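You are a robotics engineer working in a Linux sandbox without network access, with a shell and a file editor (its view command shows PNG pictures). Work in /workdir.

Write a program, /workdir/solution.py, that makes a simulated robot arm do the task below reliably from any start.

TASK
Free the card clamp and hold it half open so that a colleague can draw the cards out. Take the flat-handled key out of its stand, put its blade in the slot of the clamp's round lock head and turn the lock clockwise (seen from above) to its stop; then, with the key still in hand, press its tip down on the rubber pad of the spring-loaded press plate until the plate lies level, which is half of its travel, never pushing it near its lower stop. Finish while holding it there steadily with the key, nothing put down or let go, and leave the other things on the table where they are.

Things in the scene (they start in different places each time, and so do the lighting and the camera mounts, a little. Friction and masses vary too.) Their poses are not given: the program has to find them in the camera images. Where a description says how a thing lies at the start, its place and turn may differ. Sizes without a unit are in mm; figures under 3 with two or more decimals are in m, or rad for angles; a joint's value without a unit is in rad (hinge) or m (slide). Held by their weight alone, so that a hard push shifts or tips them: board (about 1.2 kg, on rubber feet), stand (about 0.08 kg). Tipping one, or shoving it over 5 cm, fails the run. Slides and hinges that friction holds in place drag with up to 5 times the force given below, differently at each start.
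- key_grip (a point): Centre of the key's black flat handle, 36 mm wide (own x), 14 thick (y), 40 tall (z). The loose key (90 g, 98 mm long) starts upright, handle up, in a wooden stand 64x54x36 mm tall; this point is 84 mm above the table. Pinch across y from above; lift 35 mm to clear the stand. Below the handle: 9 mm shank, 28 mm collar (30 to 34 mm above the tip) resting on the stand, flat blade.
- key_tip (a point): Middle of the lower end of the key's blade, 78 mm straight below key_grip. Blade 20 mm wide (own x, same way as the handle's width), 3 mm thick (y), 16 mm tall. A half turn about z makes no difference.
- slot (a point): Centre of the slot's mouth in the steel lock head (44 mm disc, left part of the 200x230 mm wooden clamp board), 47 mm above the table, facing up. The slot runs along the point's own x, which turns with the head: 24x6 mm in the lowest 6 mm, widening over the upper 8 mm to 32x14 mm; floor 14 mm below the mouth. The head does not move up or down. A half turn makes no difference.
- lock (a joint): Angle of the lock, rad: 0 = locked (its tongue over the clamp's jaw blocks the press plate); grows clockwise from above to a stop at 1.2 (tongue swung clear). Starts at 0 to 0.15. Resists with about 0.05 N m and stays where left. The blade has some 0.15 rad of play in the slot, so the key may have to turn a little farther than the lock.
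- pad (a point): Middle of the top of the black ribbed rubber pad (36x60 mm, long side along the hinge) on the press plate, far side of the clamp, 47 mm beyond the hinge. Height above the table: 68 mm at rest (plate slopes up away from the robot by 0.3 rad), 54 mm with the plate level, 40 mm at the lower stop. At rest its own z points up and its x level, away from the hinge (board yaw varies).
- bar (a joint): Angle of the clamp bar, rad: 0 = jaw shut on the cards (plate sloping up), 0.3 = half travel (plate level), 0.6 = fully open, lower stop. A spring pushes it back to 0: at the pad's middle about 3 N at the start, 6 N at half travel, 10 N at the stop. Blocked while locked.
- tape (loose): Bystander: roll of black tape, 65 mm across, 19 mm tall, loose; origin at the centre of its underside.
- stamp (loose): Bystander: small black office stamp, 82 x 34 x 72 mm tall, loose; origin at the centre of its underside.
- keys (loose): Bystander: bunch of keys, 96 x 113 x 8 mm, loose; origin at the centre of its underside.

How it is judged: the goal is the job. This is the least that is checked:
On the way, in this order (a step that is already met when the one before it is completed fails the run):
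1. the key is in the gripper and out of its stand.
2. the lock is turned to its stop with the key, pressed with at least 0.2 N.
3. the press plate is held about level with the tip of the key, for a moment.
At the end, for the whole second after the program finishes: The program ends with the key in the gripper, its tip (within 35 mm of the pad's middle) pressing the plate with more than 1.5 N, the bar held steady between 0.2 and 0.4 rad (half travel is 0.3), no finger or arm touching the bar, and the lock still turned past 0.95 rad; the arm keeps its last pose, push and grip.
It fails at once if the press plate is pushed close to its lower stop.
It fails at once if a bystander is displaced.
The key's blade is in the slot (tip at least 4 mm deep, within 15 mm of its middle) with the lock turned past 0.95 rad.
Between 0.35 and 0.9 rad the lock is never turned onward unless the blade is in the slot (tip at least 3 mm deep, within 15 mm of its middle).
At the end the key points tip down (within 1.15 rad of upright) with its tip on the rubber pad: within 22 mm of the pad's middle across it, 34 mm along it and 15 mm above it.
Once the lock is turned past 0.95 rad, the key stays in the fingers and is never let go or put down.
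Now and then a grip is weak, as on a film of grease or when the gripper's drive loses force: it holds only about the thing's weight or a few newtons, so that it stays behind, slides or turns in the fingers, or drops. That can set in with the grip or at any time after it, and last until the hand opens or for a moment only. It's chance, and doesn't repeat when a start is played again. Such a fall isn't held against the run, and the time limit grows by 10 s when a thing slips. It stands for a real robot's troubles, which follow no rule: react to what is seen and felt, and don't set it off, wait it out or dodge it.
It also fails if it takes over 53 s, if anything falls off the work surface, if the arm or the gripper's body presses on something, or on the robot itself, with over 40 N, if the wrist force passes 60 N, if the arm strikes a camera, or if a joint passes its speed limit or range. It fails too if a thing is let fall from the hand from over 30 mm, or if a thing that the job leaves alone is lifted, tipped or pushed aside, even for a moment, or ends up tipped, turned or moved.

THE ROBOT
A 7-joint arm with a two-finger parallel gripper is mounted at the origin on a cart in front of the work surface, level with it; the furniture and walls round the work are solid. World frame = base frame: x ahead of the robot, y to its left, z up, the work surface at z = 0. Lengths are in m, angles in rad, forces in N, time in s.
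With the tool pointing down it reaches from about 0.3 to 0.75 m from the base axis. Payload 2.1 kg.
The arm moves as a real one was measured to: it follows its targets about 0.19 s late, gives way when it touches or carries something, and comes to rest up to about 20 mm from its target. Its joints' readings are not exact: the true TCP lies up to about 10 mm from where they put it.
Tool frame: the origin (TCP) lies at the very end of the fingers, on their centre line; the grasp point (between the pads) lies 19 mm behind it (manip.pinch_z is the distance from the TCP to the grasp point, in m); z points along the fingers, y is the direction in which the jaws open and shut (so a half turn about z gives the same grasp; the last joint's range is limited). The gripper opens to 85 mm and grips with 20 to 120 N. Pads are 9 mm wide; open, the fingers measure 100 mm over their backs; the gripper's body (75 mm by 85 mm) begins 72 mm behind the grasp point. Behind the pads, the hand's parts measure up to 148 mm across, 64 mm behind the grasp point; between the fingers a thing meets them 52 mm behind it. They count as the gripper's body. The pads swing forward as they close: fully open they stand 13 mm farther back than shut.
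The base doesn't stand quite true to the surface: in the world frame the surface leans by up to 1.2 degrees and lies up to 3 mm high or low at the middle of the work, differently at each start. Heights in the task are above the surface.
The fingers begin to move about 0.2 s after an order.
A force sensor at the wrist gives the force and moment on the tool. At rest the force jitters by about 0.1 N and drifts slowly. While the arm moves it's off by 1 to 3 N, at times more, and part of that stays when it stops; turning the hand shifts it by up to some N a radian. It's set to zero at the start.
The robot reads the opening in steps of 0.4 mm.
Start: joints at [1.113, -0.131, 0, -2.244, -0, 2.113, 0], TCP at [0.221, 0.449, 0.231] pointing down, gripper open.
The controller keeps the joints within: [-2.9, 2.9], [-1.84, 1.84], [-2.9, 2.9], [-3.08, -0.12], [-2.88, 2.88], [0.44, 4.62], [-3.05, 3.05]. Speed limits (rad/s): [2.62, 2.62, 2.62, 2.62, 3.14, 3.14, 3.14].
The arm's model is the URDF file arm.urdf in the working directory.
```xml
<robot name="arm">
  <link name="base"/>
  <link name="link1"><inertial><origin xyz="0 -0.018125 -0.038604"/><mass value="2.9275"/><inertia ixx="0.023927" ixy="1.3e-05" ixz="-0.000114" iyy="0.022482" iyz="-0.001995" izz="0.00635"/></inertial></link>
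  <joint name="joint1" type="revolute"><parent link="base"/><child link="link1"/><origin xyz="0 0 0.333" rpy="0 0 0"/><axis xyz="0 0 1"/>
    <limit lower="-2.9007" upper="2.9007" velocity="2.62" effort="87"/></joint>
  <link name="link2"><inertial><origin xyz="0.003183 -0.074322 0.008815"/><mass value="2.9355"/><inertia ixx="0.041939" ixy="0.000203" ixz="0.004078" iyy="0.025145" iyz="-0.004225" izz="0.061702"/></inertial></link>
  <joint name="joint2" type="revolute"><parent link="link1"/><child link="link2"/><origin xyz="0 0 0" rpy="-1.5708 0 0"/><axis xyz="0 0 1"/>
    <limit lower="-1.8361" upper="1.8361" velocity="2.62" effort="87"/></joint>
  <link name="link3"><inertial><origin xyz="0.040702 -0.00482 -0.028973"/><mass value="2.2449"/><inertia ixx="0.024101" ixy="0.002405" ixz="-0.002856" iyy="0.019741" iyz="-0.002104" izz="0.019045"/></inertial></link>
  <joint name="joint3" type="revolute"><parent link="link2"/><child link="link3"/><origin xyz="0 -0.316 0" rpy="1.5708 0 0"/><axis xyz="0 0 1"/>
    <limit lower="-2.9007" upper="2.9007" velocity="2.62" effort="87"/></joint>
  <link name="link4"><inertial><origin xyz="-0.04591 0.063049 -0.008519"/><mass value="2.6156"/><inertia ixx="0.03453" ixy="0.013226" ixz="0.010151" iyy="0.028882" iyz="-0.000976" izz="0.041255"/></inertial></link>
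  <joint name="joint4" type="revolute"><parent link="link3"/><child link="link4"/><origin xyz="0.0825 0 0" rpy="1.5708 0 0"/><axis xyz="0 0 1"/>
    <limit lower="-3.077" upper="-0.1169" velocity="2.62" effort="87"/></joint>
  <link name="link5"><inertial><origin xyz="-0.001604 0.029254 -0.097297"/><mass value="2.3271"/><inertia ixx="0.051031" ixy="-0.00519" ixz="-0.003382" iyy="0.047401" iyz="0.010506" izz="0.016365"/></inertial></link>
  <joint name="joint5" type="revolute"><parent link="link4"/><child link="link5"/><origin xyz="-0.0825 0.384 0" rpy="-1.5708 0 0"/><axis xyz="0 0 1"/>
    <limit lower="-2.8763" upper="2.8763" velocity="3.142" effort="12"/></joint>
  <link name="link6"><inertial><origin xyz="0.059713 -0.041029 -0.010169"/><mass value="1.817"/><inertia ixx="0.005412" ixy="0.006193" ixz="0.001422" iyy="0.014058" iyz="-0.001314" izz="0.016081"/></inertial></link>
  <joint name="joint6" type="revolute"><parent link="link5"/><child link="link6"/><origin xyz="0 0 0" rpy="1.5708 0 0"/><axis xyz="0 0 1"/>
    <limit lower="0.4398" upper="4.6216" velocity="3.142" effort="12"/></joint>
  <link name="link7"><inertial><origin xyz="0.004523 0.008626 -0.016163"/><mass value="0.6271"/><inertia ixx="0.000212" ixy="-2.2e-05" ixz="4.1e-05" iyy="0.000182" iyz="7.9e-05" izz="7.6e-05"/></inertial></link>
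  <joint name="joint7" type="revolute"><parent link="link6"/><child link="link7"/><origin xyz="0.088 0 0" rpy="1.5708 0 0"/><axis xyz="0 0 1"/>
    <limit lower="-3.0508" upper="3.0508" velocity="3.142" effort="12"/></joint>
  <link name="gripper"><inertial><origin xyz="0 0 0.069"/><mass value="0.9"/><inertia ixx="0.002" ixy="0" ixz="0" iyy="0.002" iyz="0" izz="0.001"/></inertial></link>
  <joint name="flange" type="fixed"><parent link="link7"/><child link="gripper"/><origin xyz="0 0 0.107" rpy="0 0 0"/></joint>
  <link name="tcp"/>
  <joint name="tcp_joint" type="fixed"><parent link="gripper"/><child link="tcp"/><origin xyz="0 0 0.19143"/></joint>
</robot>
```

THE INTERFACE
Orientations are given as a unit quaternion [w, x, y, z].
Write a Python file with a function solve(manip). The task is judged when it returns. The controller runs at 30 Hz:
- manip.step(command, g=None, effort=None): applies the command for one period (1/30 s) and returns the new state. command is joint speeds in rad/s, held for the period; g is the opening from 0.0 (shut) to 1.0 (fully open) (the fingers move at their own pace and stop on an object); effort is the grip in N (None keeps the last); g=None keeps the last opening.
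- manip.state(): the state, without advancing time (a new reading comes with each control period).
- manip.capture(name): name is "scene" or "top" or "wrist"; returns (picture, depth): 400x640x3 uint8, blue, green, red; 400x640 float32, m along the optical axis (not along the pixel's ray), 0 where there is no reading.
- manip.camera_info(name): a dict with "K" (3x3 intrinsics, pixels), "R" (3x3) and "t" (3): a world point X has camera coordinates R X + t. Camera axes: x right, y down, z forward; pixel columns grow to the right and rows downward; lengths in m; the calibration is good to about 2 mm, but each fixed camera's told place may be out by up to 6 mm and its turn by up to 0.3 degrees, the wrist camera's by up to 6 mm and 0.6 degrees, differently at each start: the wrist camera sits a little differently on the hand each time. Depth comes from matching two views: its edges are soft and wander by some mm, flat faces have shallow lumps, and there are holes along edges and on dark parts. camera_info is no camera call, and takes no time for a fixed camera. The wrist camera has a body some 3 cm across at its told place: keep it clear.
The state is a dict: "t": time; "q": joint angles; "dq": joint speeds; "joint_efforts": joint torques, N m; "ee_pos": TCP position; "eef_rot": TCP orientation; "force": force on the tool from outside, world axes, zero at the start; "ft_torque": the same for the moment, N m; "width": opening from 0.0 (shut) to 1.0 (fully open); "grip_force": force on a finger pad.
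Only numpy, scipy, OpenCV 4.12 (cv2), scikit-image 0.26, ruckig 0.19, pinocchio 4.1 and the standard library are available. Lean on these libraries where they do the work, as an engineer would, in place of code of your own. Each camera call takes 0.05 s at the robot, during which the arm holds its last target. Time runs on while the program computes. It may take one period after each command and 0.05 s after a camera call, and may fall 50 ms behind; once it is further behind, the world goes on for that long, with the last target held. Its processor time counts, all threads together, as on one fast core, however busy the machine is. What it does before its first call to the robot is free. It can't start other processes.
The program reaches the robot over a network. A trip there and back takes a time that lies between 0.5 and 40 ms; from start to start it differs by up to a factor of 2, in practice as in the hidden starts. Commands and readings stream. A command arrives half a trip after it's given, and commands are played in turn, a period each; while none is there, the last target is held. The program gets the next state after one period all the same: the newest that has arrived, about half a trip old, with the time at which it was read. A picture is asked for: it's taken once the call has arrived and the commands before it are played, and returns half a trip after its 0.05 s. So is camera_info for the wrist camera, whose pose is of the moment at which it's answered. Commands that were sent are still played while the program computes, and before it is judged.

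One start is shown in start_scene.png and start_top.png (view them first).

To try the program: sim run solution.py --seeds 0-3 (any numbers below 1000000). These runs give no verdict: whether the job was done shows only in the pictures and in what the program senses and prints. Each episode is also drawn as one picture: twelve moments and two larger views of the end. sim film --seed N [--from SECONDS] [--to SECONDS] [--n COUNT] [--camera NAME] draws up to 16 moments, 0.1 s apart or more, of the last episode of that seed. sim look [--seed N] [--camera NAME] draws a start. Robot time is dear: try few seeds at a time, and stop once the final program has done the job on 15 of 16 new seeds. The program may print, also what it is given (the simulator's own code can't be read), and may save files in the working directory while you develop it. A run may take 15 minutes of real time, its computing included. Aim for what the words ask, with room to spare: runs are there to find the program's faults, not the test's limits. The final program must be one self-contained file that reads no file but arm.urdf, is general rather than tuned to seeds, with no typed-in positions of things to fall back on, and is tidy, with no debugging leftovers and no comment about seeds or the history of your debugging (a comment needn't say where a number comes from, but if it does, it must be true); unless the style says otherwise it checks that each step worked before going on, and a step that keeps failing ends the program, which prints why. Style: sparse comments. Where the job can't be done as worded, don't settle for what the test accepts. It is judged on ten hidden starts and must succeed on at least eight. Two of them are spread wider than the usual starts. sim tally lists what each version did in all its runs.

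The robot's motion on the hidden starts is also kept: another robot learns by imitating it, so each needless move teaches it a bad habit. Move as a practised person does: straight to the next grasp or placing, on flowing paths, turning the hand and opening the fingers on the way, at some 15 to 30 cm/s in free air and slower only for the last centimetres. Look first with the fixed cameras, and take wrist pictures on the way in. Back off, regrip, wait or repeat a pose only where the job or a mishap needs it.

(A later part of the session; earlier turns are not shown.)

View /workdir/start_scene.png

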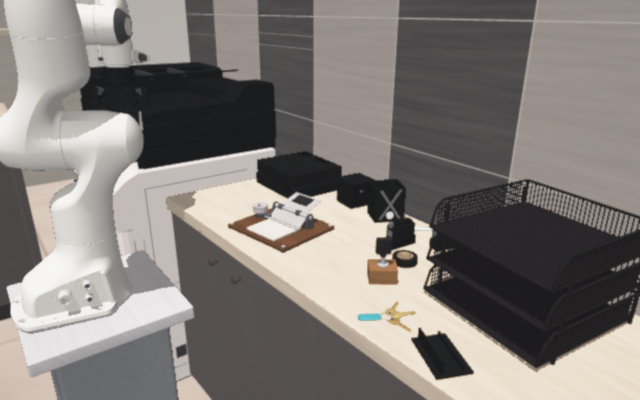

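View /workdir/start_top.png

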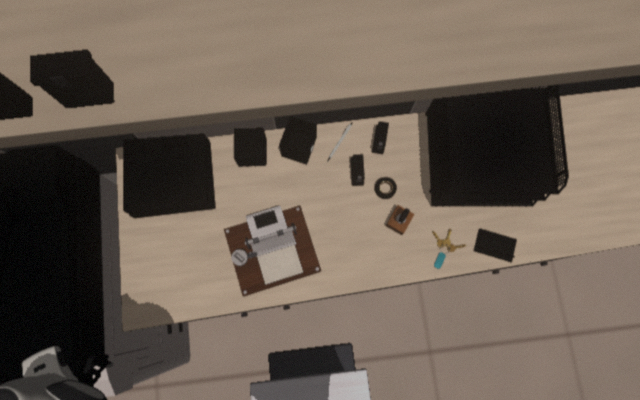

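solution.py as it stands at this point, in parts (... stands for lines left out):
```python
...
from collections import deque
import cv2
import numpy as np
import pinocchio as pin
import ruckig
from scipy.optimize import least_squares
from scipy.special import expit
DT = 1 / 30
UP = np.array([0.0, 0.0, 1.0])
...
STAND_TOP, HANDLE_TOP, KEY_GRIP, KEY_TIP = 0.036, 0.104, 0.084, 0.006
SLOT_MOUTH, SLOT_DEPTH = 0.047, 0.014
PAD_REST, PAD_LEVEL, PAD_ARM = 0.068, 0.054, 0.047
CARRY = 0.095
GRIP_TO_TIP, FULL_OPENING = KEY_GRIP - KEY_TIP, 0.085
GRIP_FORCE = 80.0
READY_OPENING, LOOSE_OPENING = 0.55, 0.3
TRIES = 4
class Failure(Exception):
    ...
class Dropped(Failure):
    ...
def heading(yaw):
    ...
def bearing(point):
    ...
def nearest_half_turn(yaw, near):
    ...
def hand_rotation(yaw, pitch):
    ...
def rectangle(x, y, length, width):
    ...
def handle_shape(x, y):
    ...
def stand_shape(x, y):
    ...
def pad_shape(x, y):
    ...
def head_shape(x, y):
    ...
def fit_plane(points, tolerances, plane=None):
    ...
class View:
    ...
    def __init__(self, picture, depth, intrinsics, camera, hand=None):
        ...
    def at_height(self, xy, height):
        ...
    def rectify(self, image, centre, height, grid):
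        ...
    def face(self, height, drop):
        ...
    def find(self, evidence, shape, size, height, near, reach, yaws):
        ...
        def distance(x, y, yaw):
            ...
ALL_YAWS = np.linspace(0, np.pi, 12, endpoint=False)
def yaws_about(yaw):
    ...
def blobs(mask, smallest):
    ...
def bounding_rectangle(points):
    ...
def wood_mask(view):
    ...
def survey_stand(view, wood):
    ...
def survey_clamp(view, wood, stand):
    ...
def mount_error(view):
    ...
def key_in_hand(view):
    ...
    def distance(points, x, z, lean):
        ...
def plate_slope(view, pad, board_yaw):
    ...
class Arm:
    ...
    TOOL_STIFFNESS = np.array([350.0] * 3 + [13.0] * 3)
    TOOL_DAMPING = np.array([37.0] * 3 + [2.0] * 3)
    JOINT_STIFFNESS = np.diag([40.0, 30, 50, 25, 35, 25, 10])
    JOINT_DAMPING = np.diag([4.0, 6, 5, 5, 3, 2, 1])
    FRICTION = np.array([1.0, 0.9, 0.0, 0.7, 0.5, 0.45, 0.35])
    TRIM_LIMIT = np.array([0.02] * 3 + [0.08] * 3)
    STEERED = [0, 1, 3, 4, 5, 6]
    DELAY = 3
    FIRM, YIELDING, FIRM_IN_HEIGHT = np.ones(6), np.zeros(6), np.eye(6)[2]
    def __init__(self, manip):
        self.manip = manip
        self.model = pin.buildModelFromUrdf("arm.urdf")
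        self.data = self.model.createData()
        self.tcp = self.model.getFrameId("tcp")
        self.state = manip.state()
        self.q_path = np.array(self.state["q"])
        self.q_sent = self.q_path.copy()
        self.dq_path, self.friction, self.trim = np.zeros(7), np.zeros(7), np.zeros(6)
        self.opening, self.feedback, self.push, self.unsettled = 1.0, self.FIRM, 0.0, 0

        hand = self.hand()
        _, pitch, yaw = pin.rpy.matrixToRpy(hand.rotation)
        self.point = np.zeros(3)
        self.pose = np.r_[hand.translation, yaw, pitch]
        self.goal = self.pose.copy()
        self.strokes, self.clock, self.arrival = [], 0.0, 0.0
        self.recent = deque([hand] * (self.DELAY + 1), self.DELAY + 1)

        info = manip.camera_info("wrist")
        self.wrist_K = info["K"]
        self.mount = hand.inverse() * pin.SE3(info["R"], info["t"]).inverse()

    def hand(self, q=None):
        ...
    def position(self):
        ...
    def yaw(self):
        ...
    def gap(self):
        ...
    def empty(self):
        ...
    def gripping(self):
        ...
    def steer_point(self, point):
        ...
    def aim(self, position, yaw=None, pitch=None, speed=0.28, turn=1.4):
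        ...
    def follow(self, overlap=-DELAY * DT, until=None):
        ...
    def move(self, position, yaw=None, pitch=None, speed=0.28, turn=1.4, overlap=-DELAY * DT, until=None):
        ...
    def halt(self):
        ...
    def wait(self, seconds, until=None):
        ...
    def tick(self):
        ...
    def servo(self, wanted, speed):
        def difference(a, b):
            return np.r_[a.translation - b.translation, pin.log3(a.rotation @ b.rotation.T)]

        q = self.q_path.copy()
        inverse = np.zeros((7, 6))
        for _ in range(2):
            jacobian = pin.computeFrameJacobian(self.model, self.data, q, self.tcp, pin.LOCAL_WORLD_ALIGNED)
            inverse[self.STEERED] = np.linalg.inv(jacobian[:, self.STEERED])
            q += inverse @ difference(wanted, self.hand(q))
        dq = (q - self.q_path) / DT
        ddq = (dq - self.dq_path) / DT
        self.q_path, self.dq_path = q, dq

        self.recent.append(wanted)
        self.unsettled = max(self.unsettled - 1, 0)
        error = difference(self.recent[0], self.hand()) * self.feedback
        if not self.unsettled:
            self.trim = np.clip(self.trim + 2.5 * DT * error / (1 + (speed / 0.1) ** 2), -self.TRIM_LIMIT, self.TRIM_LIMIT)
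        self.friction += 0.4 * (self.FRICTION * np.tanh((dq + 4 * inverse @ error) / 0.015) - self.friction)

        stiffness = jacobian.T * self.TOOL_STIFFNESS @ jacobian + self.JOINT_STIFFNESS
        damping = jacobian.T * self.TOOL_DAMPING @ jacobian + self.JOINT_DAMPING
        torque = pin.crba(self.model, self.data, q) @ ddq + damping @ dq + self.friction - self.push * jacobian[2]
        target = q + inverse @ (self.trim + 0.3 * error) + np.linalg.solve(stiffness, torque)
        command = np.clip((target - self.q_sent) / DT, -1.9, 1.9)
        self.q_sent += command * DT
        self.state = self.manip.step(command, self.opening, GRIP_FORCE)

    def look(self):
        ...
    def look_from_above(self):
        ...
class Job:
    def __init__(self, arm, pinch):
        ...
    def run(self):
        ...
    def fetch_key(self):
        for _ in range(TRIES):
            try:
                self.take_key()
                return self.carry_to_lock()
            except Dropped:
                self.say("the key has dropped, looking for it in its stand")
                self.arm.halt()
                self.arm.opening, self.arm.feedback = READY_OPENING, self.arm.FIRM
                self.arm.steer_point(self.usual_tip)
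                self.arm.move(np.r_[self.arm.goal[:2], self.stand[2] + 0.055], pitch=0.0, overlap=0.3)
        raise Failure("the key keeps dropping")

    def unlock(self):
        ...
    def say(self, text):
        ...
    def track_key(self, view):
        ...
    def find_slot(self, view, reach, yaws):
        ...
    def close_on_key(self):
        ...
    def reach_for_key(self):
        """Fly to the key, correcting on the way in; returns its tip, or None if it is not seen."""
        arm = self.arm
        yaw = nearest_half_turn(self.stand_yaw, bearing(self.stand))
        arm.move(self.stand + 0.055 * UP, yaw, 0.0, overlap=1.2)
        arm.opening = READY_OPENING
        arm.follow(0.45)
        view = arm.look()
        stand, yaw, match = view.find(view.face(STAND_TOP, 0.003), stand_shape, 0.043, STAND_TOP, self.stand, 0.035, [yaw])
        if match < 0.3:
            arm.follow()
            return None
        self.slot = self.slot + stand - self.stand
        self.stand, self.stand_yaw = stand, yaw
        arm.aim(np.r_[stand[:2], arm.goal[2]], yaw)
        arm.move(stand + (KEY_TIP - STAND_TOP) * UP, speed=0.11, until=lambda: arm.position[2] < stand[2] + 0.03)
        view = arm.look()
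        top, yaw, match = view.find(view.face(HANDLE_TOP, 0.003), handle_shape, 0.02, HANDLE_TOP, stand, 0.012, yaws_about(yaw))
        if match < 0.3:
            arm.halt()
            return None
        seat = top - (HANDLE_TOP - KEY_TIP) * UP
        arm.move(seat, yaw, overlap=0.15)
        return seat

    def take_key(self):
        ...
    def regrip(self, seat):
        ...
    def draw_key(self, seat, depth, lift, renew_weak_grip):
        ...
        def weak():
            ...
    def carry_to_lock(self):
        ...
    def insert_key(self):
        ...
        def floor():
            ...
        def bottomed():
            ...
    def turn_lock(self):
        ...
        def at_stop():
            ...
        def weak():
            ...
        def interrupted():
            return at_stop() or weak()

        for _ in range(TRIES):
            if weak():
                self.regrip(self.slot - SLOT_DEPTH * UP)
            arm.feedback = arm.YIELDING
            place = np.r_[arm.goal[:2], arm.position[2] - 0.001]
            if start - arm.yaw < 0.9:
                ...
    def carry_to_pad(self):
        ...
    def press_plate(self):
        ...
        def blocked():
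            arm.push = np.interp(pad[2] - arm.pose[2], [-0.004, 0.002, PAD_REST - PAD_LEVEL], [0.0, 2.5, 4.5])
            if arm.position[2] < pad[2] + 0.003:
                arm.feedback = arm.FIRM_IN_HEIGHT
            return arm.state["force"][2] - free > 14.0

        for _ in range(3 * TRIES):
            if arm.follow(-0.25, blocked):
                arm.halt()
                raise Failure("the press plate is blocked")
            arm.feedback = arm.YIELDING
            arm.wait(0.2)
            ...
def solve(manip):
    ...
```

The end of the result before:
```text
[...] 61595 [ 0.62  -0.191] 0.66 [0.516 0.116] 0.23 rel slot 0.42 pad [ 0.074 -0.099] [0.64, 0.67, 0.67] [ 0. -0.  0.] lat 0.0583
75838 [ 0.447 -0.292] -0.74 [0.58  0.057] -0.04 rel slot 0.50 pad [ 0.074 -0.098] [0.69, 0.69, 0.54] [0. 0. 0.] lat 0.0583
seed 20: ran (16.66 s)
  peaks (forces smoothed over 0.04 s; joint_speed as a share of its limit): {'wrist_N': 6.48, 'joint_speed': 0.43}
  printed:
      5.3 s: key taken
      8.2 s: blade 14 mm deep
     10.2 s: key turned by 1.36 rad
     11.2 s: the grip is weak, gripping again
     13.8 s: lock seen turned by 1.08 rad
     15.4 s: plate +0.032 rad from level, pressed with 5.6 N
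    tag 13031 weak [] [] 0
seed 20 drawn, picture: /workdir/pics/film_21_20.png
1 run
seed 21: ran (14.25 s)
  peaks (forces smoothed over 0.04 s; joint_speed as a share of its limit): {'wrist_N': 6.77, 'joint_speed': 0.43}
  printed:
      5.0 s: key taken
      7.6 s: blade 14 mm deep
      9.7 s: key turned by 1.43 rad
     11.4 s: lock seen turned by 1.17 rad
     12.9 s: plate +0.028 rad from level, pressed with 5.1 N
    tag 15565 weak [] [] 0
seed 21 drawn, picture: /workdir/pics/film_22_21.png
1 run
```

```bash
cd /workdir; python dev/show.py 15565 11.3 13 4;python dev/show.py 13031 10.2 13.2 3
```

```text
11.38 [609.6 -35.9  90. ] [-1.2 11.2  0.3] yaw -1.297 -1.303 F [-0.8 -1.3 -0.9] T [-4. -5.  1.] w 11.7 g 78 [-0.  -0.1  5.6]
11.57 [611.4 -63.   89. ] [-0.7  2.7 -0. ] yaw -1.297 -1.300 F [-0.3 -1.2 -0.9] T [-9. -8. -0.] w 11.7 g 78 [-0.  -0.1  5.6]
11.70 [612.6 -68.8  86.7] [-0.7  5.5  2.6] yaw -1.297 -1.297 F [ 0.2 -0.4 -0.5] T [  1. -12.   0.] w 13.9 g 9 [-0.   0.2  5.7]
11.83 [610.7 -71.8  80.4] [-3.3  4.   1.7] yaw -1.297 -1.296 F [-0.1 -0.6 -1.3] T [ 4. -8.  1.] w 13.9 g 9 [ 0.3 -0.7  5.8]
11.97 [611.2 -75.   76.3] [-3.1  1.1  2.2] yaw -1.297 -1.299 F [-0.9  0.4  1.7] T [33.  8.  1.] w 13.9 g 10 [ 0.7 -1.2  6. ]
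12.10 [612.2 -76.4  73.7] [-2.3 -0.1  4.3] yaw -1.297 -1.301 F [-0.6  0.3  2.8] T [17.  6.  0.] w 13.9 g 10 [ 0.7 -1.2  5.8]
12.23 [613.4 -76.5  69.4] [-1.5 -0.1  4.6] yaw -1.297 -1.301 F [-0.6 -1.   3.7] T [-25.   3.   1.] w 13.9 g 10 [ 0.7 -1.2  5.1]
12.37 [614.4 -76.7  63.7] [-0.7 -0.1  2.1] yaw -1.297 -1.301 F [-0.6 -1.1  4. ] T [-24.   3.   1.] w 13.9 g 10 [ 0.7 -1.2  4.5]
12.50 [614.8 -76.8  60.9] [-0.3 -0.1 -0.5] yaw -1.297 -1.301 F [-0.5 -1.2  4.1] T [-30.   5.  -0.] w 13.9 g 10 [ 0.7 -1.2  4.4]
12.63 [614.8 -76.8  60.9] [-0.3 -0.2 -0.5] yaw -1.297 -1.301 F [-0.6 -1.2  4.7] T [-30.  10.   0.] w 13.9 g 10 [ 0.7 -1.2  4.6]
12.77 [614.8 -76.8  60.9] [-0.3 -0.1 -0.5] yaw -1.297 -1.301 F [-0.6 -1.1  4.6] T [-29.  11.  -0.] w 13.9 g 10 [ 0.7 -1.2  4.6]
12.90 [614.8 -76.8  60.9] [-0.3 -0.1 -0.5] yaw -1.297 -1.301 F [-0.6 -1.2  4.4] T [-29.   8.   1.] w 13.9 g 10 [ 0.7 -1.2  4.6]
10.21 [623.   61.6  39.6] [ 0.  -0.3  1.7] yaw -0.993 -0.947 F [ 3.3 -0.2 -2.5] T [ 35. -83.  40.] w 11.7 g 79 [1.7 0.9 5.1]
10.31 [622.9  61.7  39.5] [-0.1 -0.2  1.7] yaw -0.989 -0.983 F [ 3.2 -0.8 -2.1] T [ 23. -78.  51.] w 11.7 g 80 [1.7 0.9 5.1]
10.41 [623.   61.8  39.6] [-0.  -0.1  1.7] yaw -0.966 -0.981 F [ 3.  -1.4 -2. ] T [  4. -72.  49.] w 11.7 g 79 [1.7 0.9 5.1]
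10.51 [623.1  61.9  39.6] [ 0.  -0.   1.7] yaw -0.916 -0.953 F [ 2.7 -1.5 -2. ] T [ -2. -58.  33.] w 11.7 g 79 [1.7 0.9 5.1]
10.61 [623.2  62.   39.6] [0.2 0.1 1.7] yaw -0.858 -0.899 F [ 1.4 -1.2 -0.5] T [ -8. -19.  15.] w 11.7 g 79 [1.7 0.9 5.1]
10.71 [623.3  62.1  39.6] [0.3 0.2 1.2] yaw -0.810 -0.841 F [ 1.2 -1.7  0.4] T [-18.   6.   5.] w 11.7 g 79 [1.7 0.9 5.1]
10.81 [623.5  62.2  39.7] [ 0.5  0.3 -2. ] yaw -0.789 -0.797 F [ 1.1 -1.3 -1.1] T [-0. -6.  4.] w 11.7 g 79 [1.7 0.9 5.1]
10.91 [625.1  62.4  42.5] [ 2.   0.5 -5.7] yaw -0.787 -0.784 F [ 1.2 -0.9 -0.8] T [ 2. -5.  3.] w 16.0 g 0 [1.7 0.9 5.1]
11.07 [627.2  64.1  46.5] [ 5.5  0.9 -0.7] yaw -0.787 -0.784 F [ 1.1 -1.2 -0.1] T [ 1. -6.  3.] w 16.0 g 0 [1.7 0.9 5.1]
11.17 [628.   64.2  52.1] [6.3 1.  1.7] yaw -0.787 -0.784 F [ 1.3 -0.8  0.9] T [ 1. -7.  3.] w 16.0 g 0 [1.7 0.9 5.1]
11.27 [627.8  64.2  53.1] [6.1 1.  2.4] yaw -0.787 -0.784 F [ 1.2 -1.  -0.2] T [ 1. -8.  4.] w 16.0 g 0 [1.7 0.9 4.6]
11.37 [627.6  64.2  52.9] [5.9 1.  4.3] yaw -0.787 -0.784 F [ 1.3 -1.   0.6] T [ 1. -8.  3.] w 16.0 g 0 [1.7 0.9 4. ]
11.47 [626.   64.   50.1] [4.3 0.8 5.7] yaw -0.787 -0.784 F [ 1.8 -1.3  0.6] T [ 2. -8.  4.] w 16.0 g 0 [1.7 0.9 3.4]
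11.57 [623.6  63.8  44.2] [1.9 0.6 3.2] yaw -0.787 -0.784 F [ 1.5 -1.3  0.5] T [ 1. -6.  3.] w 16.0 g 0 [1.7 0.9 2.9]
11.67 [622.6  63.6  39.5] [ 0.9  0.4 -0.8] yaw -0.787 -0.784 F [ 1.6 -1.1 -0.5] T [ 1. -7.  3.] w 16.0 g 0 [1.7 0.9 2.8]
11.77 [622.5  63.6  38.6] [ 0.8  0.4 -1.6] yaw -0.787 -0.784 F [ 1.6 -1.   0.5] T [  3. -11.   3.] w 19.5 g 0 [1.7 0.9 3.2]
11.87 [621.5  64.5  45.4] [ 0.7  0.4 -1.5] yaw -0.787 -0.784 F [ 1.4 -0.9  0.3] T [ 2. -8.  4.] w 25.6 g 0 [1.6 0.9 3.6]
11.97 [621.6  64.5  45.4] [0.2 1.  0.4] yaw -0.787 -0.784 F [ 1.7 -1.   0.3] T [  0. -13.   4.] w 25.6 g 0 [1.5 0.8 4. ]
12.07 [621.2  64.5  44.6] [-1.1  1.9  2.9] yaw -0.787 -0.784 F [ 1.3 -1.1  0.6] T [ 1. -9.  3.] w 25.6 g 0 [1.4 0.7 4.1]
12.17 [620.2  63.9  41.8] [-2.8  2.   2.3] yaw -0.787 -0.785 F [ 1.5 -1.  -0.2] T [ 1. -6.  4.] w 25.6 g 0 [1.7 0.4 3.8]
12.27 [620.4  63.1  39.7] [-2.6  1.2  0.4] yaw -0.787 -0.786 F [ 1.3 -1.3 -0.3] T [ 0. -8.  4.] w 25.6 g 0 [2.3 0.  3.6]
12.37 [620.8  62.8  39.4] [-2.2  0.9  0.2] yaw -0.787 -0.786 F [ 1.2 -1.3  0.1] T [ 1. -6.  4.] w 25.6 g 0 [ 2.9 -0.2  3.6]
12.47 [621.4  62.8  39.6] [-1.6  1.   0.4] yaw -0.787 -0.786 F [ 0.  -1.1  3.7] T [ 0. 22.  5.] w 12.4 g 44 [ 3.3 -0.4  3.5]
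12.57 [622.2  62.9  40. ] [-0.8  1.1  0.6] yaw -0.787 -0.786 F [ 1.2 -1.  -0.9] T [  2. -10.   3.] w 11.7 g 78 [ 3.6 -0.7  3.4]
12.67 [622.5  62.9  40. ] [-0.5  1.1 -1.6] yaw -0.787 -0.786 F [ 1.1 -1.2 -1.2] T [-2. -7.  3.] w 11.7 g 78 [ 3.8 -0.9  3.2]
12.77 [623.3  63.   40.8] [ 0.3  1.1 -6.3] yaw -0.787 -0.787 F [-0.8 -2.1 -2. ] T [-31.  70.   6.] w 11.7 g 78 [ 3.9 -1.1  3.3]
12.87 [623.3  62.9  43.6] [  0.2   1.  -10.1] yaw -0.787 -0.787 F [-0.8 -1.6 -2.3] T [-16.  53.   6.] w 11.7 g 78 [ 3.8 -1.2  3.9]
13.02 [628.8  61.3  52.4] [ 3.7  1.4 -5.2] yaw -0.787 -0.787 F [ 1.6 -1.  -0.7] T [  0. -10.   3.] w 11.7 g 78 [ 3.8 -1.4  4.7]
13.12 [631.1  61.6  57.5] [ 6.   1.8 -2.4] yaw -0.787 -0.787 F [ 1.1 -0.8 -0.2] T [  1. -10.   3.] w 11.7 g 78 [ 3.8 -1.4  4.7]
```

```bash
cd /workdir; python - <<'E'
s=open('solution.py').read()
def rep(a,b):
    global s
    assert s.count(a)==1,(a,s.count(a));s=s.replace(a,b)
rep("""        self.friction += 0.4 * (self.FRICTION * np.tanh((dq + 4 * inverse @ error) / 0.015) - self.friction)
""","""        sliding = self.FRICTION * np.tanh((dq + 4 * inverse @ error) / 0.015)
        self.load += 0.4 * (sliding - self.push * jacobian[2] - self.load)
""")
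rep(" + self.friction - self.push * jacobian[2]"," + self.load")
rep("self.dq_path, self.friction, self.trim","self.dq_path, self.load, self.trim")
rep("""            arm.feedback = arm.YIELDING
            place = np.r_[arm.goal[:2], arm.position[2] - 0.001]
""","""            arm.feedback, arm.push = arm.YIELDING, 1.5
            place = np.r_[arm.goal[:2], min(arm.goal[2], arm.position[2] - 0.001)]
""")
rep("""            arm.halt()
            if done:""","""            arm.halt()
            arm.push = 0.0
            if done:""")
rep("[-0.004, 0.002, PAD_REST - PAD_LEVEL]","[-0.005, 0.001, PAD_REST - PAD_LEVEL]")
open('solution.py','w').write(s)
E
echo "press_plate 0.4 99 14.12" > dev/fault.txt; sim run dev/rec.py --seeds 21
echo "carry_to_lock 0.5 0.2 14.25" > dev/fault.txt; sim run dev/rec.py --seeds 22
```

```text
seed 21: ran (14.25 s)
  peaks (forces smoothed over 0.04 s; joint_speed as a share of its limit): {'wrist_N': 6.77, 'joint_speed': 0.43}
  printed:
      5.0 s: key taken
      7.6 s: blade 14 mm deep
      9.7 s: key turned by 1.43 rad
     11.4 s: lock seen turned by 1.17 rad
     12.9 s: plate +0.033 rad from level, pressed with 5.1 N
    tag 15565 weak [] [] 0
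seed 21 drawn, picture: /workdir/pics/film_23_21.png
1 run
seed 22: ran (14.76 s)
  peaks (forces smoothed over 0.04 s; joint_speed as a share of its limit): {'wrist_N': 7.43, 'joint_speed': 0.43}
  printed:
      5.3 s: key taken
      8.2 s: blade 15 mm deep
     10.2 s: key turned by 1.38 rad
     11.9 s: lock seen turned by 1.07 rad
     13.5 s: plate +0.027 rad from level, pressed with 5.9 N
    tag 61792 weak [] [] 0
seed 22 drawn, picture: /workdir/pics/film_24_22.png
1 run
```

```bash
cd /workdir; python dev/show.py 15565 11.9 13 5;python dev/show.py 61792 5.6 6.5 2;  python dev/show.py 61792 8.2 10.5 6
```

```text
12.00 [611.3 -75.4  75.6] [-3.1  0.7  2.7] yaw -1.297 -1.299 F [-0.9  1.1  1.5] T [69.  9. -1.] w 11.7 g 78 [ 0.7 -1.3  6. ]
12.17 [612.3 -75.6  71.8] [-2.4  0.7  4.7] yaw -1.297 -1.300 F [-0.9 -0.1  2.8] T [ 6. 11. -0.] w 14.2 g 8 [ 0.7 -1.3  5.5]
12.33 [613.7 -76.   65.3] [-1.3  0.7  3.3] yaw -1.297 -1.300 F [-0.7 -1.3  3.9] T [-28.   8.   0.] w 14.2 g 9 [ 0.7 -1.3  4.6]
12.50 [614.4 -76.6  61.2] [-0.7  0.1 -0.2] yaw -1.297 -1.300 F [-0.6 -1.1  4.2] T [-27.   8.  -0.] w 14.2 g 9 [ 0.7 -1.3  4.3]
12.67 [614.4 -76.6  61.2] [-0.7  0.1 -0.2] yaw -1.297 -1.300 F [-0.7 -1.   4.3] T [-26.  10.   0.] w 14.2 g 9 [ 0.7 -1.3  4.4]
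12.83 [614.4 -76.6  61.2] [-0.7  0.1 -0.2] yaw -1.297 -1.300 F [-0.7 -1.   4.4] T [-26.  12.  -0.] w 14.2 g 9 [ 0.7 -1.3  4.4]
5.63 [ 515.8 -207.8   89.7] [  5.1 -11.7  -2.9] yaw 0.283 0.259 F [-0.4 -0.9  0.3] T [-11.   4.   0.] w 11.7 g 78 [1.4 3.5 5.5]
5.70 [ 517.2 -197.2   96.6] [  6.7 -14.2   1.4] yaw 0.310 0.278 F [-0.1 -1.3  0.9] T [-13.   0.  -0.] w 11.7 g 78 [1.2 3.5 5.5]
5.77 [ 517.8 -183.    99.5] [  7.6 -15.9   3.6] yaw 0.343 0.303 F [-0.  -1.1  0.9] T [-14.  -5.   0.] w 11.7 g 78 [1.1 3.6 5.4]
5.83 [ 516.2 -165.4   99.1] [  6.2 -15.9   3.3] yaw 0.380 0.336 F [ 0.9 -1.1 -0.1] T [-7. -1. -0.] w 11.7 g 78 [1.  3.6 5.3]
5.90 [ 513. -146.   97.] [  3.3 -15.1   1.6] yaw 0.418 0.374 F [ 0.5 -0.1 -0.8] T [-0.  4.  1.] w 11.7 g 78 [0.9 3.5 5.2]
5.97 [ 510.6 -126.6   95. ] [  1.2 -14.3  -0.1] yaw 0.457 0.414 F [-0.7  0.3 -1.1] T [2. 3. 1.] w 11.7 g 78 [0.8 3.4 5.2]
6.03 [ 509.2 -108.1   93.7] [  0.1 -14.4  -1. ] yaw 0.496 0.454 F [-0.8  0.9 -1. ] T [2. 2. 0.] w 14.2 g 12 [0.8 3.4 5.2]
6.10 [508.6 -90.3  93.3] [ -0.3 -15.3  -1.1] yaw 0.535 0.493 F [-1.4 -0.1 -1.2] T [1. 2. 1.] w 14.2 g 12 [0.8 3.3 5.2]
6.17 [508.3 -72.7  93.3] [ -0.3 -16.4  -0.7] yaw 0.574 0.531 F [ 0.2  0.2 -0.9] T [-2.  2.  1.] w 14.2 g 12 [0.8 3.2 5.3]
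6.23 [508.1 -55.   93.5] [ -0.2 -17.3  -0.1] yaw 0.613 0.570 F [-0.3  0.2 -0.8] T [-2.  2.  0.] w 11.7 g 78 [0.8 3.2 5.3]
6.30 [507.8 -36.9  93.7] [ -0.2 -17.9   0.4] yaw 0.652 0.609 F [ 0.2 -0.2  0.5] T [-3.  2.  1.] w 11.7 g 78 [0.8 3.2 5.3]
6.37 [507.6 -18.3  93.6] [ -0.1 -17.9   0.6] yaw 0.691 0.647 F [-0.6 -0.  -1. ] T [-2.  2.  0.] w 11.7 g 78 [0.8 3.1 5.3]
6.43 [507.3   0.5  93.3] [ -0.1 -17.8   0.7] yaw 0.729 0.686 F [-0.9  0.3 -1.1] T [-1.  2.  1.] w 11.7 g 78 [0.8 3.1 5.3]
6.50 [506.8  19.3  92.9] [ -0.4 -17.6   0.6] yaw 0.768 0.725 F [-0.5  0.7 -0.7] T [-2.  2.  1.] w 11.7 g 78 [0.8 3.1 5.3]
8.20 [510.  164.9  32.1] [-0.1  0.5  1.7] yaw 1.114 1.114 F [-3.1 -0.4 14.9] T [-12. 123.   5.] w 11.7 g 80 [2.1 1.9 4.8]
8.40 [511.4 165.3  32.5] [1.2 0.9 2.1] yaw 1.088 1.113 F [-0.4 -0.1  2.4] T [-7. 15.  1.] w 11.7 g 79 [2.1 1.9 4.8]
8.60 [511.4 165.4  32.5] [1.2 1.1 2.1] yaw 0.939 1.024 F [-2.6  1.2  4.5] T [36. 88.  7.] w 11.7 g 79 [2.1 1.9 4.8]
8.80 [510.9 166.3  32.5] [0.7 1.9 2.1] yaw 0.690 0.794 F [-0.8 -0.5  3.7] T [-22.  44.  24.] w 11.7 g 78 [2.1 1.9 4.8]
9.00 [511.3 166.   32.5] [1.1 1.6 2.1] yaw 0.430 0.526 F [-0.5 -1.   3. ] T [-36.  33.  23.] w 11.7 g 78 [2.1 1.9 4.8]
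9.20 [511.5 165.5  32.5] [1.3 1.1 2. ] yaw 0.193 0.269 F [ 0.1 -0.3  3.2] T [-36.   1.  23.] w 11.7 g 78 [2.1 1.9 4.8]
9.40 [511.6 165.1  32.5] [1.4 0.8 2.1] yaw 0.061 0.097 F [ 0.4 -0.8  3. ] T [-32. -17.  21.] w 11.7 g 78 [2.1 1.9 4.8]
9.60 [511.6 164.9  32.5] [1.4 0.5 2.1] yaw -0.034 0.003 F [ 0.4 -0.4  2.5] T [-23. -20.  22.] w 11.7 g 78 [2.1 1.9 4.8]
9.80 [511.6 164.7  32.5] [1.4 0.4 2.1] yaw -0.124 -0.084 F [ 0.3 -0.5  2.5] T [-23. -24.  22.] w 11.7 g 78 [2.1 1.9 4.8]
10.00 [511.6 164.6  32.5] [1.4 0.2 2.1] yaw -0.214 -0.174 F [ 0.9 -0.9  2.4] T [-26. -27.  22.] w 11.7 g 78 [2.1 1.9 4.8]
10.20 [511.6 164.4  32.5] [1.4 0.1 2.1] yaw -0.304 -0.262 F [ 0.9 -0.2  1.9] T [-26. -29.  38.] w 11.7 g 78 [2.1 1.9 4.8]
10.40 [511.6 164.4  32.5] [1.4 0.  2.1] yaw -0.277 -0.294 F [ 0.7 -0.4  1.7] T [-25. -27.  46.] w 11.7 g 78 [2.1 1.9 4.8]
```

```bash
cd /workdir; echo "press_plate 0.5 99 14.65" > dev/fault.txt; sim run dev/rec.py --seeds 21;python dev/show.py 15565 11.9 25 6
```

```text
seed 21: ran (17.22 s)
  peaks (forces smoothed over 0.04 s; joint_speed as a share of its limit): {'wrist_N': 6.67, 'joint_speed': 0.43}
  printed:
      4.6 s: the grip is weak, gripping again
      6.1 s: the grip is weak, gripping again
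      8.0 s: key taken
     10.5 s: blade 14 mm deep
     12.7 s: key turned by 1.44 rad
     14.4 s: lock seen turned by 1.18 rad
     15.9 s: plate +0.033 rad from level, pressed with 5.6 N
    tag 15565 weak [(4.47, 36), (4.51, 29)] [(6.51, 7)] 30
seed 21 drawn, picture: /workdir/pics/film_25_21.png
1 run
12.00 [605.2  50.8  38.8] [ 0.3 -0.6  2.5] yaw -1.203 -1.167 F [1.6 0.3 0.1] T [ 23. -80.  12.] w 11.7 g 78 [1.3 2.1 4.7]
12.20 [605.2  50.7  38.8] [ 0.2 -0.7  2.5] yaw -1.293 -1.255 F [ 1.7  0.4 -0.3] T [ 18. -83.  13.] w 11.7 g 78 [1.3 2.1 4.7]
12.40 [605.1  50.6  38.8] [ 0.1 -0.7  2.5] yaw -1.383 -1.345 F [ 2.1 -0.1 -0.2] T [ 11. -86.  14.] w 11.7 g 78 [1.3 2.1 4.7]
12.60 [605.   50.6  38.8] [ 0.1 -0.7  2.5] yaw -1.473 -1.435 F [ 1.9 -0.4  0.1] T [  1. -83.  20.] w 11.7 g 78 [1.3 2.1 4.7]
12.80 [605.   50.6  38.8] [ 0.1 -0.7  2.5] yaw -1.496 -1.499 F [ 1.6 -0.3 -0.1] T [ -2. -79.  42.] w 11.7 g 79 [1.3 2.1 4.7]
13.00 [605.1  50.7  38.8] [ 0.2 -0.7  2.6] yaw -1.408 -1.453 F [ 0.7 -0.5  0.2] T [  3. -51.  18.] w 11.7 g 79 [1.3 2.1 4.7]
13.20 [605.4  50.7  38.9] [ 0.5 -0.6  1.4] yaw -1.314 -1.340 F [-0.5 -0.6  1.1] T [ 1.  4. -0.] w 11.7 g 78 [1.3 2.1 4.7]
13.40 [606.3  50.9  42.3] [ 1.4 -0.5 -6.9] yaw -1.303 -1.302 F [-0.7 -0.4 -1.6] T [-8. 16.  1.] w 11.7 g 78 [1.3 2.1 4.7]
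13.65 [609.   51.   56.9] [ 4.  -0.2 -2.7] yaw -1.303 -1.302 F [-0.1 -0.5 -0.3] T [ 1. -8. -0.] w 11.7 g 78 [1.3 2.1 4.7]
13.85 [608.3  50.5  63.7] [ 2.9  5.7 -9.4] yaw -1.303 -1.303 F [-0.3  0.4 -1.9] T [11. -8.  0.] w 11.7 g 78 [0.4 2.1 5.1]
14.05 [609.1  31.3  82.9] [ 2.  15.9 -4.5] yaw -1.303 -1.312 F [ 0.   1.2 -0.7] T [15. -8. -0.] w 11.7 g 78 [0.  1.7 5.6]
14.25 [610.1 -14.4  90.6] [ 0.5 13.2  1.1] yaw -1.303 -1.312 F [-0.5  0.   0.2] T [ -2. -10.   1.] w 11.7 g 78 [-0.2  1.6  5.6]
14.50 [610.6 -59.5  89.1] [-1.   2.3 -0.4] yaw -1.303 -1.308 F [ 0.1 -1.6 -0.7] T [-14.  -8.   1.] w 11.7 g 78 [-0.2  1.7  5.5]
14.70 [612.1 -68.2  85.4] [-1.5  6.9  2.9] yaw -1.303 -1.305 F [-0.3 -0.4 -0.2] T [ -0. -11.   0.] w 11.7 g 78 [-0.1  1.7  5.7]
14.90 [610.9 -71.8  77.1] [-3.2  4.2  1.9] yaw -1.303 -1.305 F [-0.8  0.2 -0.7] T [ 5. -9.  0.] w 11.7 g 78 [ 0.6 -0.2  5.9]
15.10 [612.3 -74.   72.6] [-2.3  2.4  4.4] yaw -1.303 -1.307 F [-0.9  0.2  2.6] T [22.  9.  0.] w 11.7 g 79 [ 0.6 -0.2  5.6]
15.30 [614.1 -74.2  65.4] [-1.   2.4  3.4] yaw -1.303 -1.307 F [-0.4  0.3  3.6] T [20.  4. -1.] w 14.6 g 4 [ 0.6 -0.2  4.6]
15.50 [614.7 -74.3  61.2] [-0.5  2.4 -0.2] yaw -1.303 -1.307 F [-0.7 -0.1  4.8] T [14.  8. -1.] w 14.6 g 5 [ 0.6 -0.2  4.3]
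15.70 [614.7 -74.3  61.2] [-0.5  2.3 -0.2] yaw -1.303 -1.307 F [-0.5 -0.1  4.5] T [13.  7. -0.] w 14.6 g 4 [ 0.6 -0.2  4.4]
```

```bash
cd /workdir; python dev/show.py 15565 4.2 7.9 2
```

```text
4.24 [ 436.4 -173.3   15.2] [ 0.5 -1.  -0.7] yaw -0.476 -0.477 F [ 0.5 -0.9 -0.4] T [-6. -8.  0.] w 11.7 g 78 [ 1.7 -0.2  4. ]
4.31 [ 436.8 -173.3   15.8] [ 0.9 -1.1 -0.3] yaw -0.476 -0.476 F [ 0.2 -0.5 -0.6] T [ 1. -6.  0.] w 11.7 g 78 [ 1.6 -0.   4.1]
4.38 [ 436.8 -173.4   15.8] [ 0.9 -1.1 -1.3] yaw -0.476 -0.476 F [ 0.  -0.3 -0.7] T [ 4. -4.  0.] w 11.7 g 78 [1.5 0.1 4.1]
4.44 [ 437.  -173.4   16.1] [ 1.1 -1.2 -3.7] yaw -0.476 -0.476 F [ 0.  -0.4 -1.3] T [ 6. -1.  1.] w 11.7 g 79 [1.4 0.3 4.2]
4.51 [ 437.6 -173.7   17.7] [ 1.8 -1.4 -5.7] yaw -0.476 -0.476 F [ 0.4 -0.5 -1.5] T [8. 0. 1.] w 13.1 g 29 [1.3 0.4 4.3]
4.58 [ 437.7 -173.7   20.9] [ 1.8 -1.4 -4.8] yaw -0.476 -0.476 F [-0.2 -0.  -0.6] T [7. 0. 0.] w 13.1 g 26 [1.1 0.6 4.7]
4.64 [ 437.5 -173.6   24.1] [ 1.7 -1.3 -2.6] yaw -0.476 -0.476 F [-0.1  0.2 -0.7] T [ 5. -2.  1.] w 13.1 g 26 [0.8 0.8 5. ]
4.71 [ 437.3 -173.5   26.1] [ 1.5 -1.2 -0.4] yaw -0.476 -0.476 F [-0.4 -0.1 -0.5] T [ 4. -3.  0.] w 13.1 g 26 [0.8 0.8 5.3]
4.78 [ 437.4 -173.5   26.9] [ 1.6 -1.2  1.4] yaw -0.476 -0.476 F [-0.1 -0.2 -0.5] T [ 3. -2.  1.] w 13.1 g 26 [0.8 0.8 5.3]
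4.84 [ 437.3 -173.4   26.7] [ 1.4 -1.2  3.4] yaw -0.476 -0.476 F [ 0.4 -0.4 -0.4] T [ 1. -6. -0.] w 13.1 g 26 [0.8 0.8 5.2]
4.91 [ 436.5 -173.1   25.4] [ 0.6 -0.9  4.9] yaw -0.476 -0.476 F [-0.2  0.1 -0.4] T [ 3. -1. -0.] w 13.1 g 26 [0.8 0.8 5. ]
4.97 [ 435.  -172.6   22.7] [-0.8 -0.3  4.5] yaw -0.476 -0.476 F [-0.1  0.  -0.6] T [ 4. -2.  0.] w 13.1 g 26 [0.8 0.8 4.7]
5.04 [ 434.5 -172.4   19.8] [-1.3 -0.1  2.7] yaw -0.476 -0.476 F [ 0.2 -0.3 -0.8] T [ 1. -9.  1.] w 13.1 g 26 [0.8 0.8 4.4]
5.11 [ 434.5 -172.4   17.6] [-1.3 -0.1  0.8] yaw -0.476 -0.476 F [ 0.4 -0.3 -1.2] T [ 1. -9. -0.] w 13.1 g 26 [0.8 0.8 4.2]
5.17 [ 434.5 -172.4   16.8] [-1.4 -0.1 -0.1] yaw -0.476 -0.476 F [ 0.4 -0.4 -1.1] T [ -0. -11.   0.] w 13.1 g 26 [0.8 0.8 4.1]
5.24 [ 434.4 -172.4   16.7] [-1.5 -0.1 -0.2] yaw -0.476 -0.476 F [ 0.2 -0.4  0.5] T [ 4. -7.  0.] w 21.7 g 0 [0.8 0.8 4.1]
5.31 [ 434.4 -172.4   16.6] [-1.5 -0.1 -0.2] yaw -0.476 -0.476 F [ 0.1 -0.3  0.4] T [ 4. -5.  0.] w 25.6 g 0 [0.9 0.8 4.2]
5.38 [ 434.4 -172.4   16.7] [-1.4 -0.1  0.2] yaw -0.476 -0.476 F [ 0.1 -0.3  0.5] T [ 5. -5.  0.] w 25.6 g 0 [1.1 0.8 4.2]
5.44 [ 434.4 -172.4   16.6] [-1.4 -0.1  0.7] yaw -0.476 -0.476 F [ 0.  -0.1  0.4] T [ 6. -3.  1.] w 25.6 g 0 [1.3 0.9 4.2]
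5.51 [ 434.8 -172.6   16.8] [-1.1 -0.3  0.9] yaw -0.476 -0.476 F [-0.1 -0.1  0.1] T [ 5. -3.  1.] w 25.6 g 0 [1.5 0.9 4.2]
5.58 [ 435.4 -172.8   16.9] [-0.4 -0.5  1. ] yaw -0.476 -0.476 F [-0.1 -0.1  0.2] T [ 4. -4.  1.] w 25.6 g 0 [1.6 1.  4. ]
5.64 [ 435.9 -173.    17. ] [ 0.  -0.7  1.1] yaw -0.476 -0.476 F [ 0.1 -0.1  0.1] T [ 4. -5.  0.] w 22.0 g 0 [1.6 1.1 3.9]
5.71 [ 436.1 -173.1   17.1] [ 0.3 -0.8  1.2] yaw -0.476 -0.476 F [-1.8 -0.2  9.1] T [-7. 72.  1.] w 12.4 g 45 [1.6 1.2 3.7]
5.78 [ 436.5 -173.2   17.4] [ 0.7 -0.9  1.5] yaw -0.476 -0.476 F [ 0.3 -0.5  1. ] T [-7. -7.  1.] w 11.7 g 78 [1.5 1.3 3.4]
5.84 [ 436.5 -173.2   17.4] [ 0.7 -0.9  1. ] yaw -0.476 -0.476 F [ 0.  -0.6  0.5] T [-5.  0.  1.] w 11.7 g 78 [1.4 1.5 3.2]
5.91 [ 436.5 -173.2   17.5] [ 0.7 -0.9 -0.7] yaw -0.476 -0.476 F [-0.3 -0.6  1.1] T [-8.  5.  1.] w 11.7 g 78 [1.4 1.6 3. ]
5.97 [ 436.8 -173.3   17.8] [ 0.9 -1.  -3.8] yaw -0.476 -0.476 F [-0.2 -0.3 -1.5] T [ 4. -3.  1.] w 13.1 g 25 [1.3 1.7 2.8]
6.04 [ 437.8 -173.6   19.5] [ 2.  -1.4 -5.2] yaw -0.476 -0.476 F [-0.5 -0.7 -1.4] T [ 4. -3.  0.] w 13.9 g 8 [1.1 1.8 3. ]
6.11 [ 438.6 -173.9   22.3] [ 2.8 -1.7 -4.1] yaw -0.476 -0.476 F [-0.3 -0.2 -0.1] T [ 1. -3.  1.] w 13.5 g 7 [0.8 2.  3.3]
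6.17 [ 438.4 -173.8   24.1] [ 2.5 -1.5 -2.6] yaw -0.476 -0.476 F [-0.5 -0.2 -0.4] T [ 1. -2.  1.] w 13.5 g 7 [0.7 2.1 3.7]
6.24 [ 437.8 -173.6   25. ] [ 2.  -1.3 -1.2] yaw -0.476 -0.476 F [-0.5 -0.4 -0.6] T [ 4. -0.  2.] w 13.5 g 7 [0.7 2.1 4.1]
6.31 [ 437.9 -173.6   25.3] [ 2.  -1.3  0.8] yaw -0.476 -0.476 F [-0.1 -0.7 -0.3] T [-2. -3.  2.] w 13.5 g 7 [0.7 2.1 4.3]
6.38 [ 437.8 -173.5   25.1] [ 2.  -1.3  3.3] yaw -0.476 -0.476 F [-0.  -0.4  0.7] T [ 2. -7.  1.] w 13.5 g 7 [0.7 2.1 4.4]
6.44 [ 437.2 -173.3   24.2] [ 1.4 -1.   5. ] yaw -0.476 -0.476 F [ 0.  -0.3  1. ] T [  7. -12.   1.] w 13.5 g 7 [0.7 2.1 4.2]
6.51 [ 436.4 -172.8   22.4] [ 0.5 -0.6  5. ] yaw -0.476 -0.476 F [ 0.2 -0.4  0.7] T [ 7. -8.  0.] w 13.5 g 7 [0.7 2.1 3.8]
6.58 [ 436.1 -172.6   20.7] [ 0.3 -0.4  3.7] yaw -0.476 -0.476 F [0.3 0.  0.3] T [  8. -10.   1.] w 13.5 g 8 [0.7 2.1 3.3]
6.64 [ 436.  -172.6   19.6] [ 0.2 -0.3  2.7] yaw -0.476 -0.476 F [-0.  -0.2  0.4] T [ 8. -7.  1.] w 13.5 g 8 [0.7 2.1 2.8]
6.71 [ 435.9 -172.5   19.1] [ 0.  -0.2  2.2] yaw -0.476 -0.476 F [-0.2 -0.4  0.4] T [ 5. -3.  2.] w 17.1 g 0 [0.7 2.1 2.4]
6.78 [ 435.5 -172.4   18.3] [-0.4 -0.1  1.5] yaw -0.476 -0.476 F [-0.3 -0.3  0.1] T [ 5. -4.  1.] w 25.2 g 0 [0.7 2.2 2. ]
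6.84 [ 435.1 -172.2   17.4] [-0.7  0.   0.9] yaw -0.476 -0.476 F [-0.2 -0.3 -0. ] T [ 5. -4.  1.] w 25.6 g 0 [0.7 2.2 1.8]
6.91 [ 434.9 -172.2   16.4] [-0.9  0.1  0.4] yaw -0.476 -0.476 F [-0.  -0.2 -0.1] T [ 5. -3.  1.] w 25.6 g 0 [0.8 2.2 1.8]
6.97 [ 435.  -172.2   15.3] [-0.9  0.1 -0.6] yaw -0.476 -0.476 F [-0.1 -0.2 -0.3] T [ 4. -4.  1.] w 25.6 g 0 [1.  2.2 1.8]
7.04 [ 435.1 -172.2   14.7] [-0.7  0.  -1.2] yaw -0.476 -0.476 F [ 0.  -0.3 -0.3] T [ 5. -4.  1.] w 25.6 g 0 [1.1 2.1 1.9]
7.11 [ 435.4 -172.3   14.8] [-0.5 -0.1 -1.1] yaw -0.476 -0.476 F [ 0.  -0.4 -0.1] T [ 5. -5.  0.] w 22.0 g 0 [1.1 2.2 2.1]
7.17 [ 435.5 -172.4   14.9] [-0.3 -0.1 -1. ] yaw -0.476 -0.476 F [-1.2 -0.7  8.2] T [-12.  57.   0.] w 12.8 g 45 [1.2 2.2 2.3]
7.24 [ 436.1 -172.4   15.7] [ 0.2 -0.2 -0.2] yaw -0.476 -0.475 F [ 0.1 -0.1 -0.5] T [ 4. -1.  0.] w 11.7 g 78 [1.2 2.2 2.4]
7.31 [ 436.  -172.4   15.7] [ 0.2 -0.1 -0.7] yaw -0.476 -0.475 F [ 0.1 -0.5 -1. ] T [ 3. -1.  0.] w 11.7 g 78 [1.2 2.2 2.5]
7.38 [ 436.  -172.4   15.7] [ 0.2 -0.1 -2.5] yaw -0.476 -0.475 F [-0.1 -0.5 -1. ] T [ 4. -1. -0.] w 11.7 g 78 [1.1 2.2 2.5]
7.44 [ 436.5 -172.5   16.4] [ 0.6 -0.3 -5.3] yaw -0.476 -0.475 F [-0.2 -0.4 -1.7] T [8. 8. 0.] w 11.7 g 78 [1.1 2.2 2.6]
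7.51 [ 437.7 -173.    18.7] [ 1.9 -0.8 -7.3] yaw -0.476 -0.475 F [ 0.  -0.5 -1.4] T [6. 1. 1.] w 11.7 g 78 [1.  2.3 2.9]
7.58 [ 438.4 -173.3   22.5] [ 2.6 -1.  -7.8] yaw -0.476 -0.475 F [ 0.4 -0.2 -0.9] T [7. 1. 0.] w 11.7 g 78 [0.8 2.4 3.3]
7.69 [ 439.7 -173.9   30.7] [ 1.9 -0.7 -3.6] yaw -0.476 -0.475 F [ 0.1 -0.3 -0.5] T [ 5. -1.  0.] w 11.7 g 78 [0.8 2.4 3.3]
7.76 [ 439.5 -173.8   34.3] [ 1.7 -0.5 -2.8] yaw -0.476 -0.475 F [-0.2 -0.4 -0.1] T [ 5. -1.  0.] w 11.7 g 78 [0.8 2.4 3.3]
7.83 [ 439.2 -173.7   36.6] [ 1.4 -0.4 -3.8] yaw -0.476 -0.475 F [-0.1 -0.3 -0.7] T [ 4. -1. -0.] w 11.7 g 78 [0.6 2.4 3.3]
7.89 [ 438.9 -173.6   38.5] [ 1.1 -0.3 -7.3] yaw -0.476 -0.475 F [-0.  -0.1 -1.5] T [ 4. -2. -0.] w 11.7 g 78 [0.6 2.4 3.4]
```

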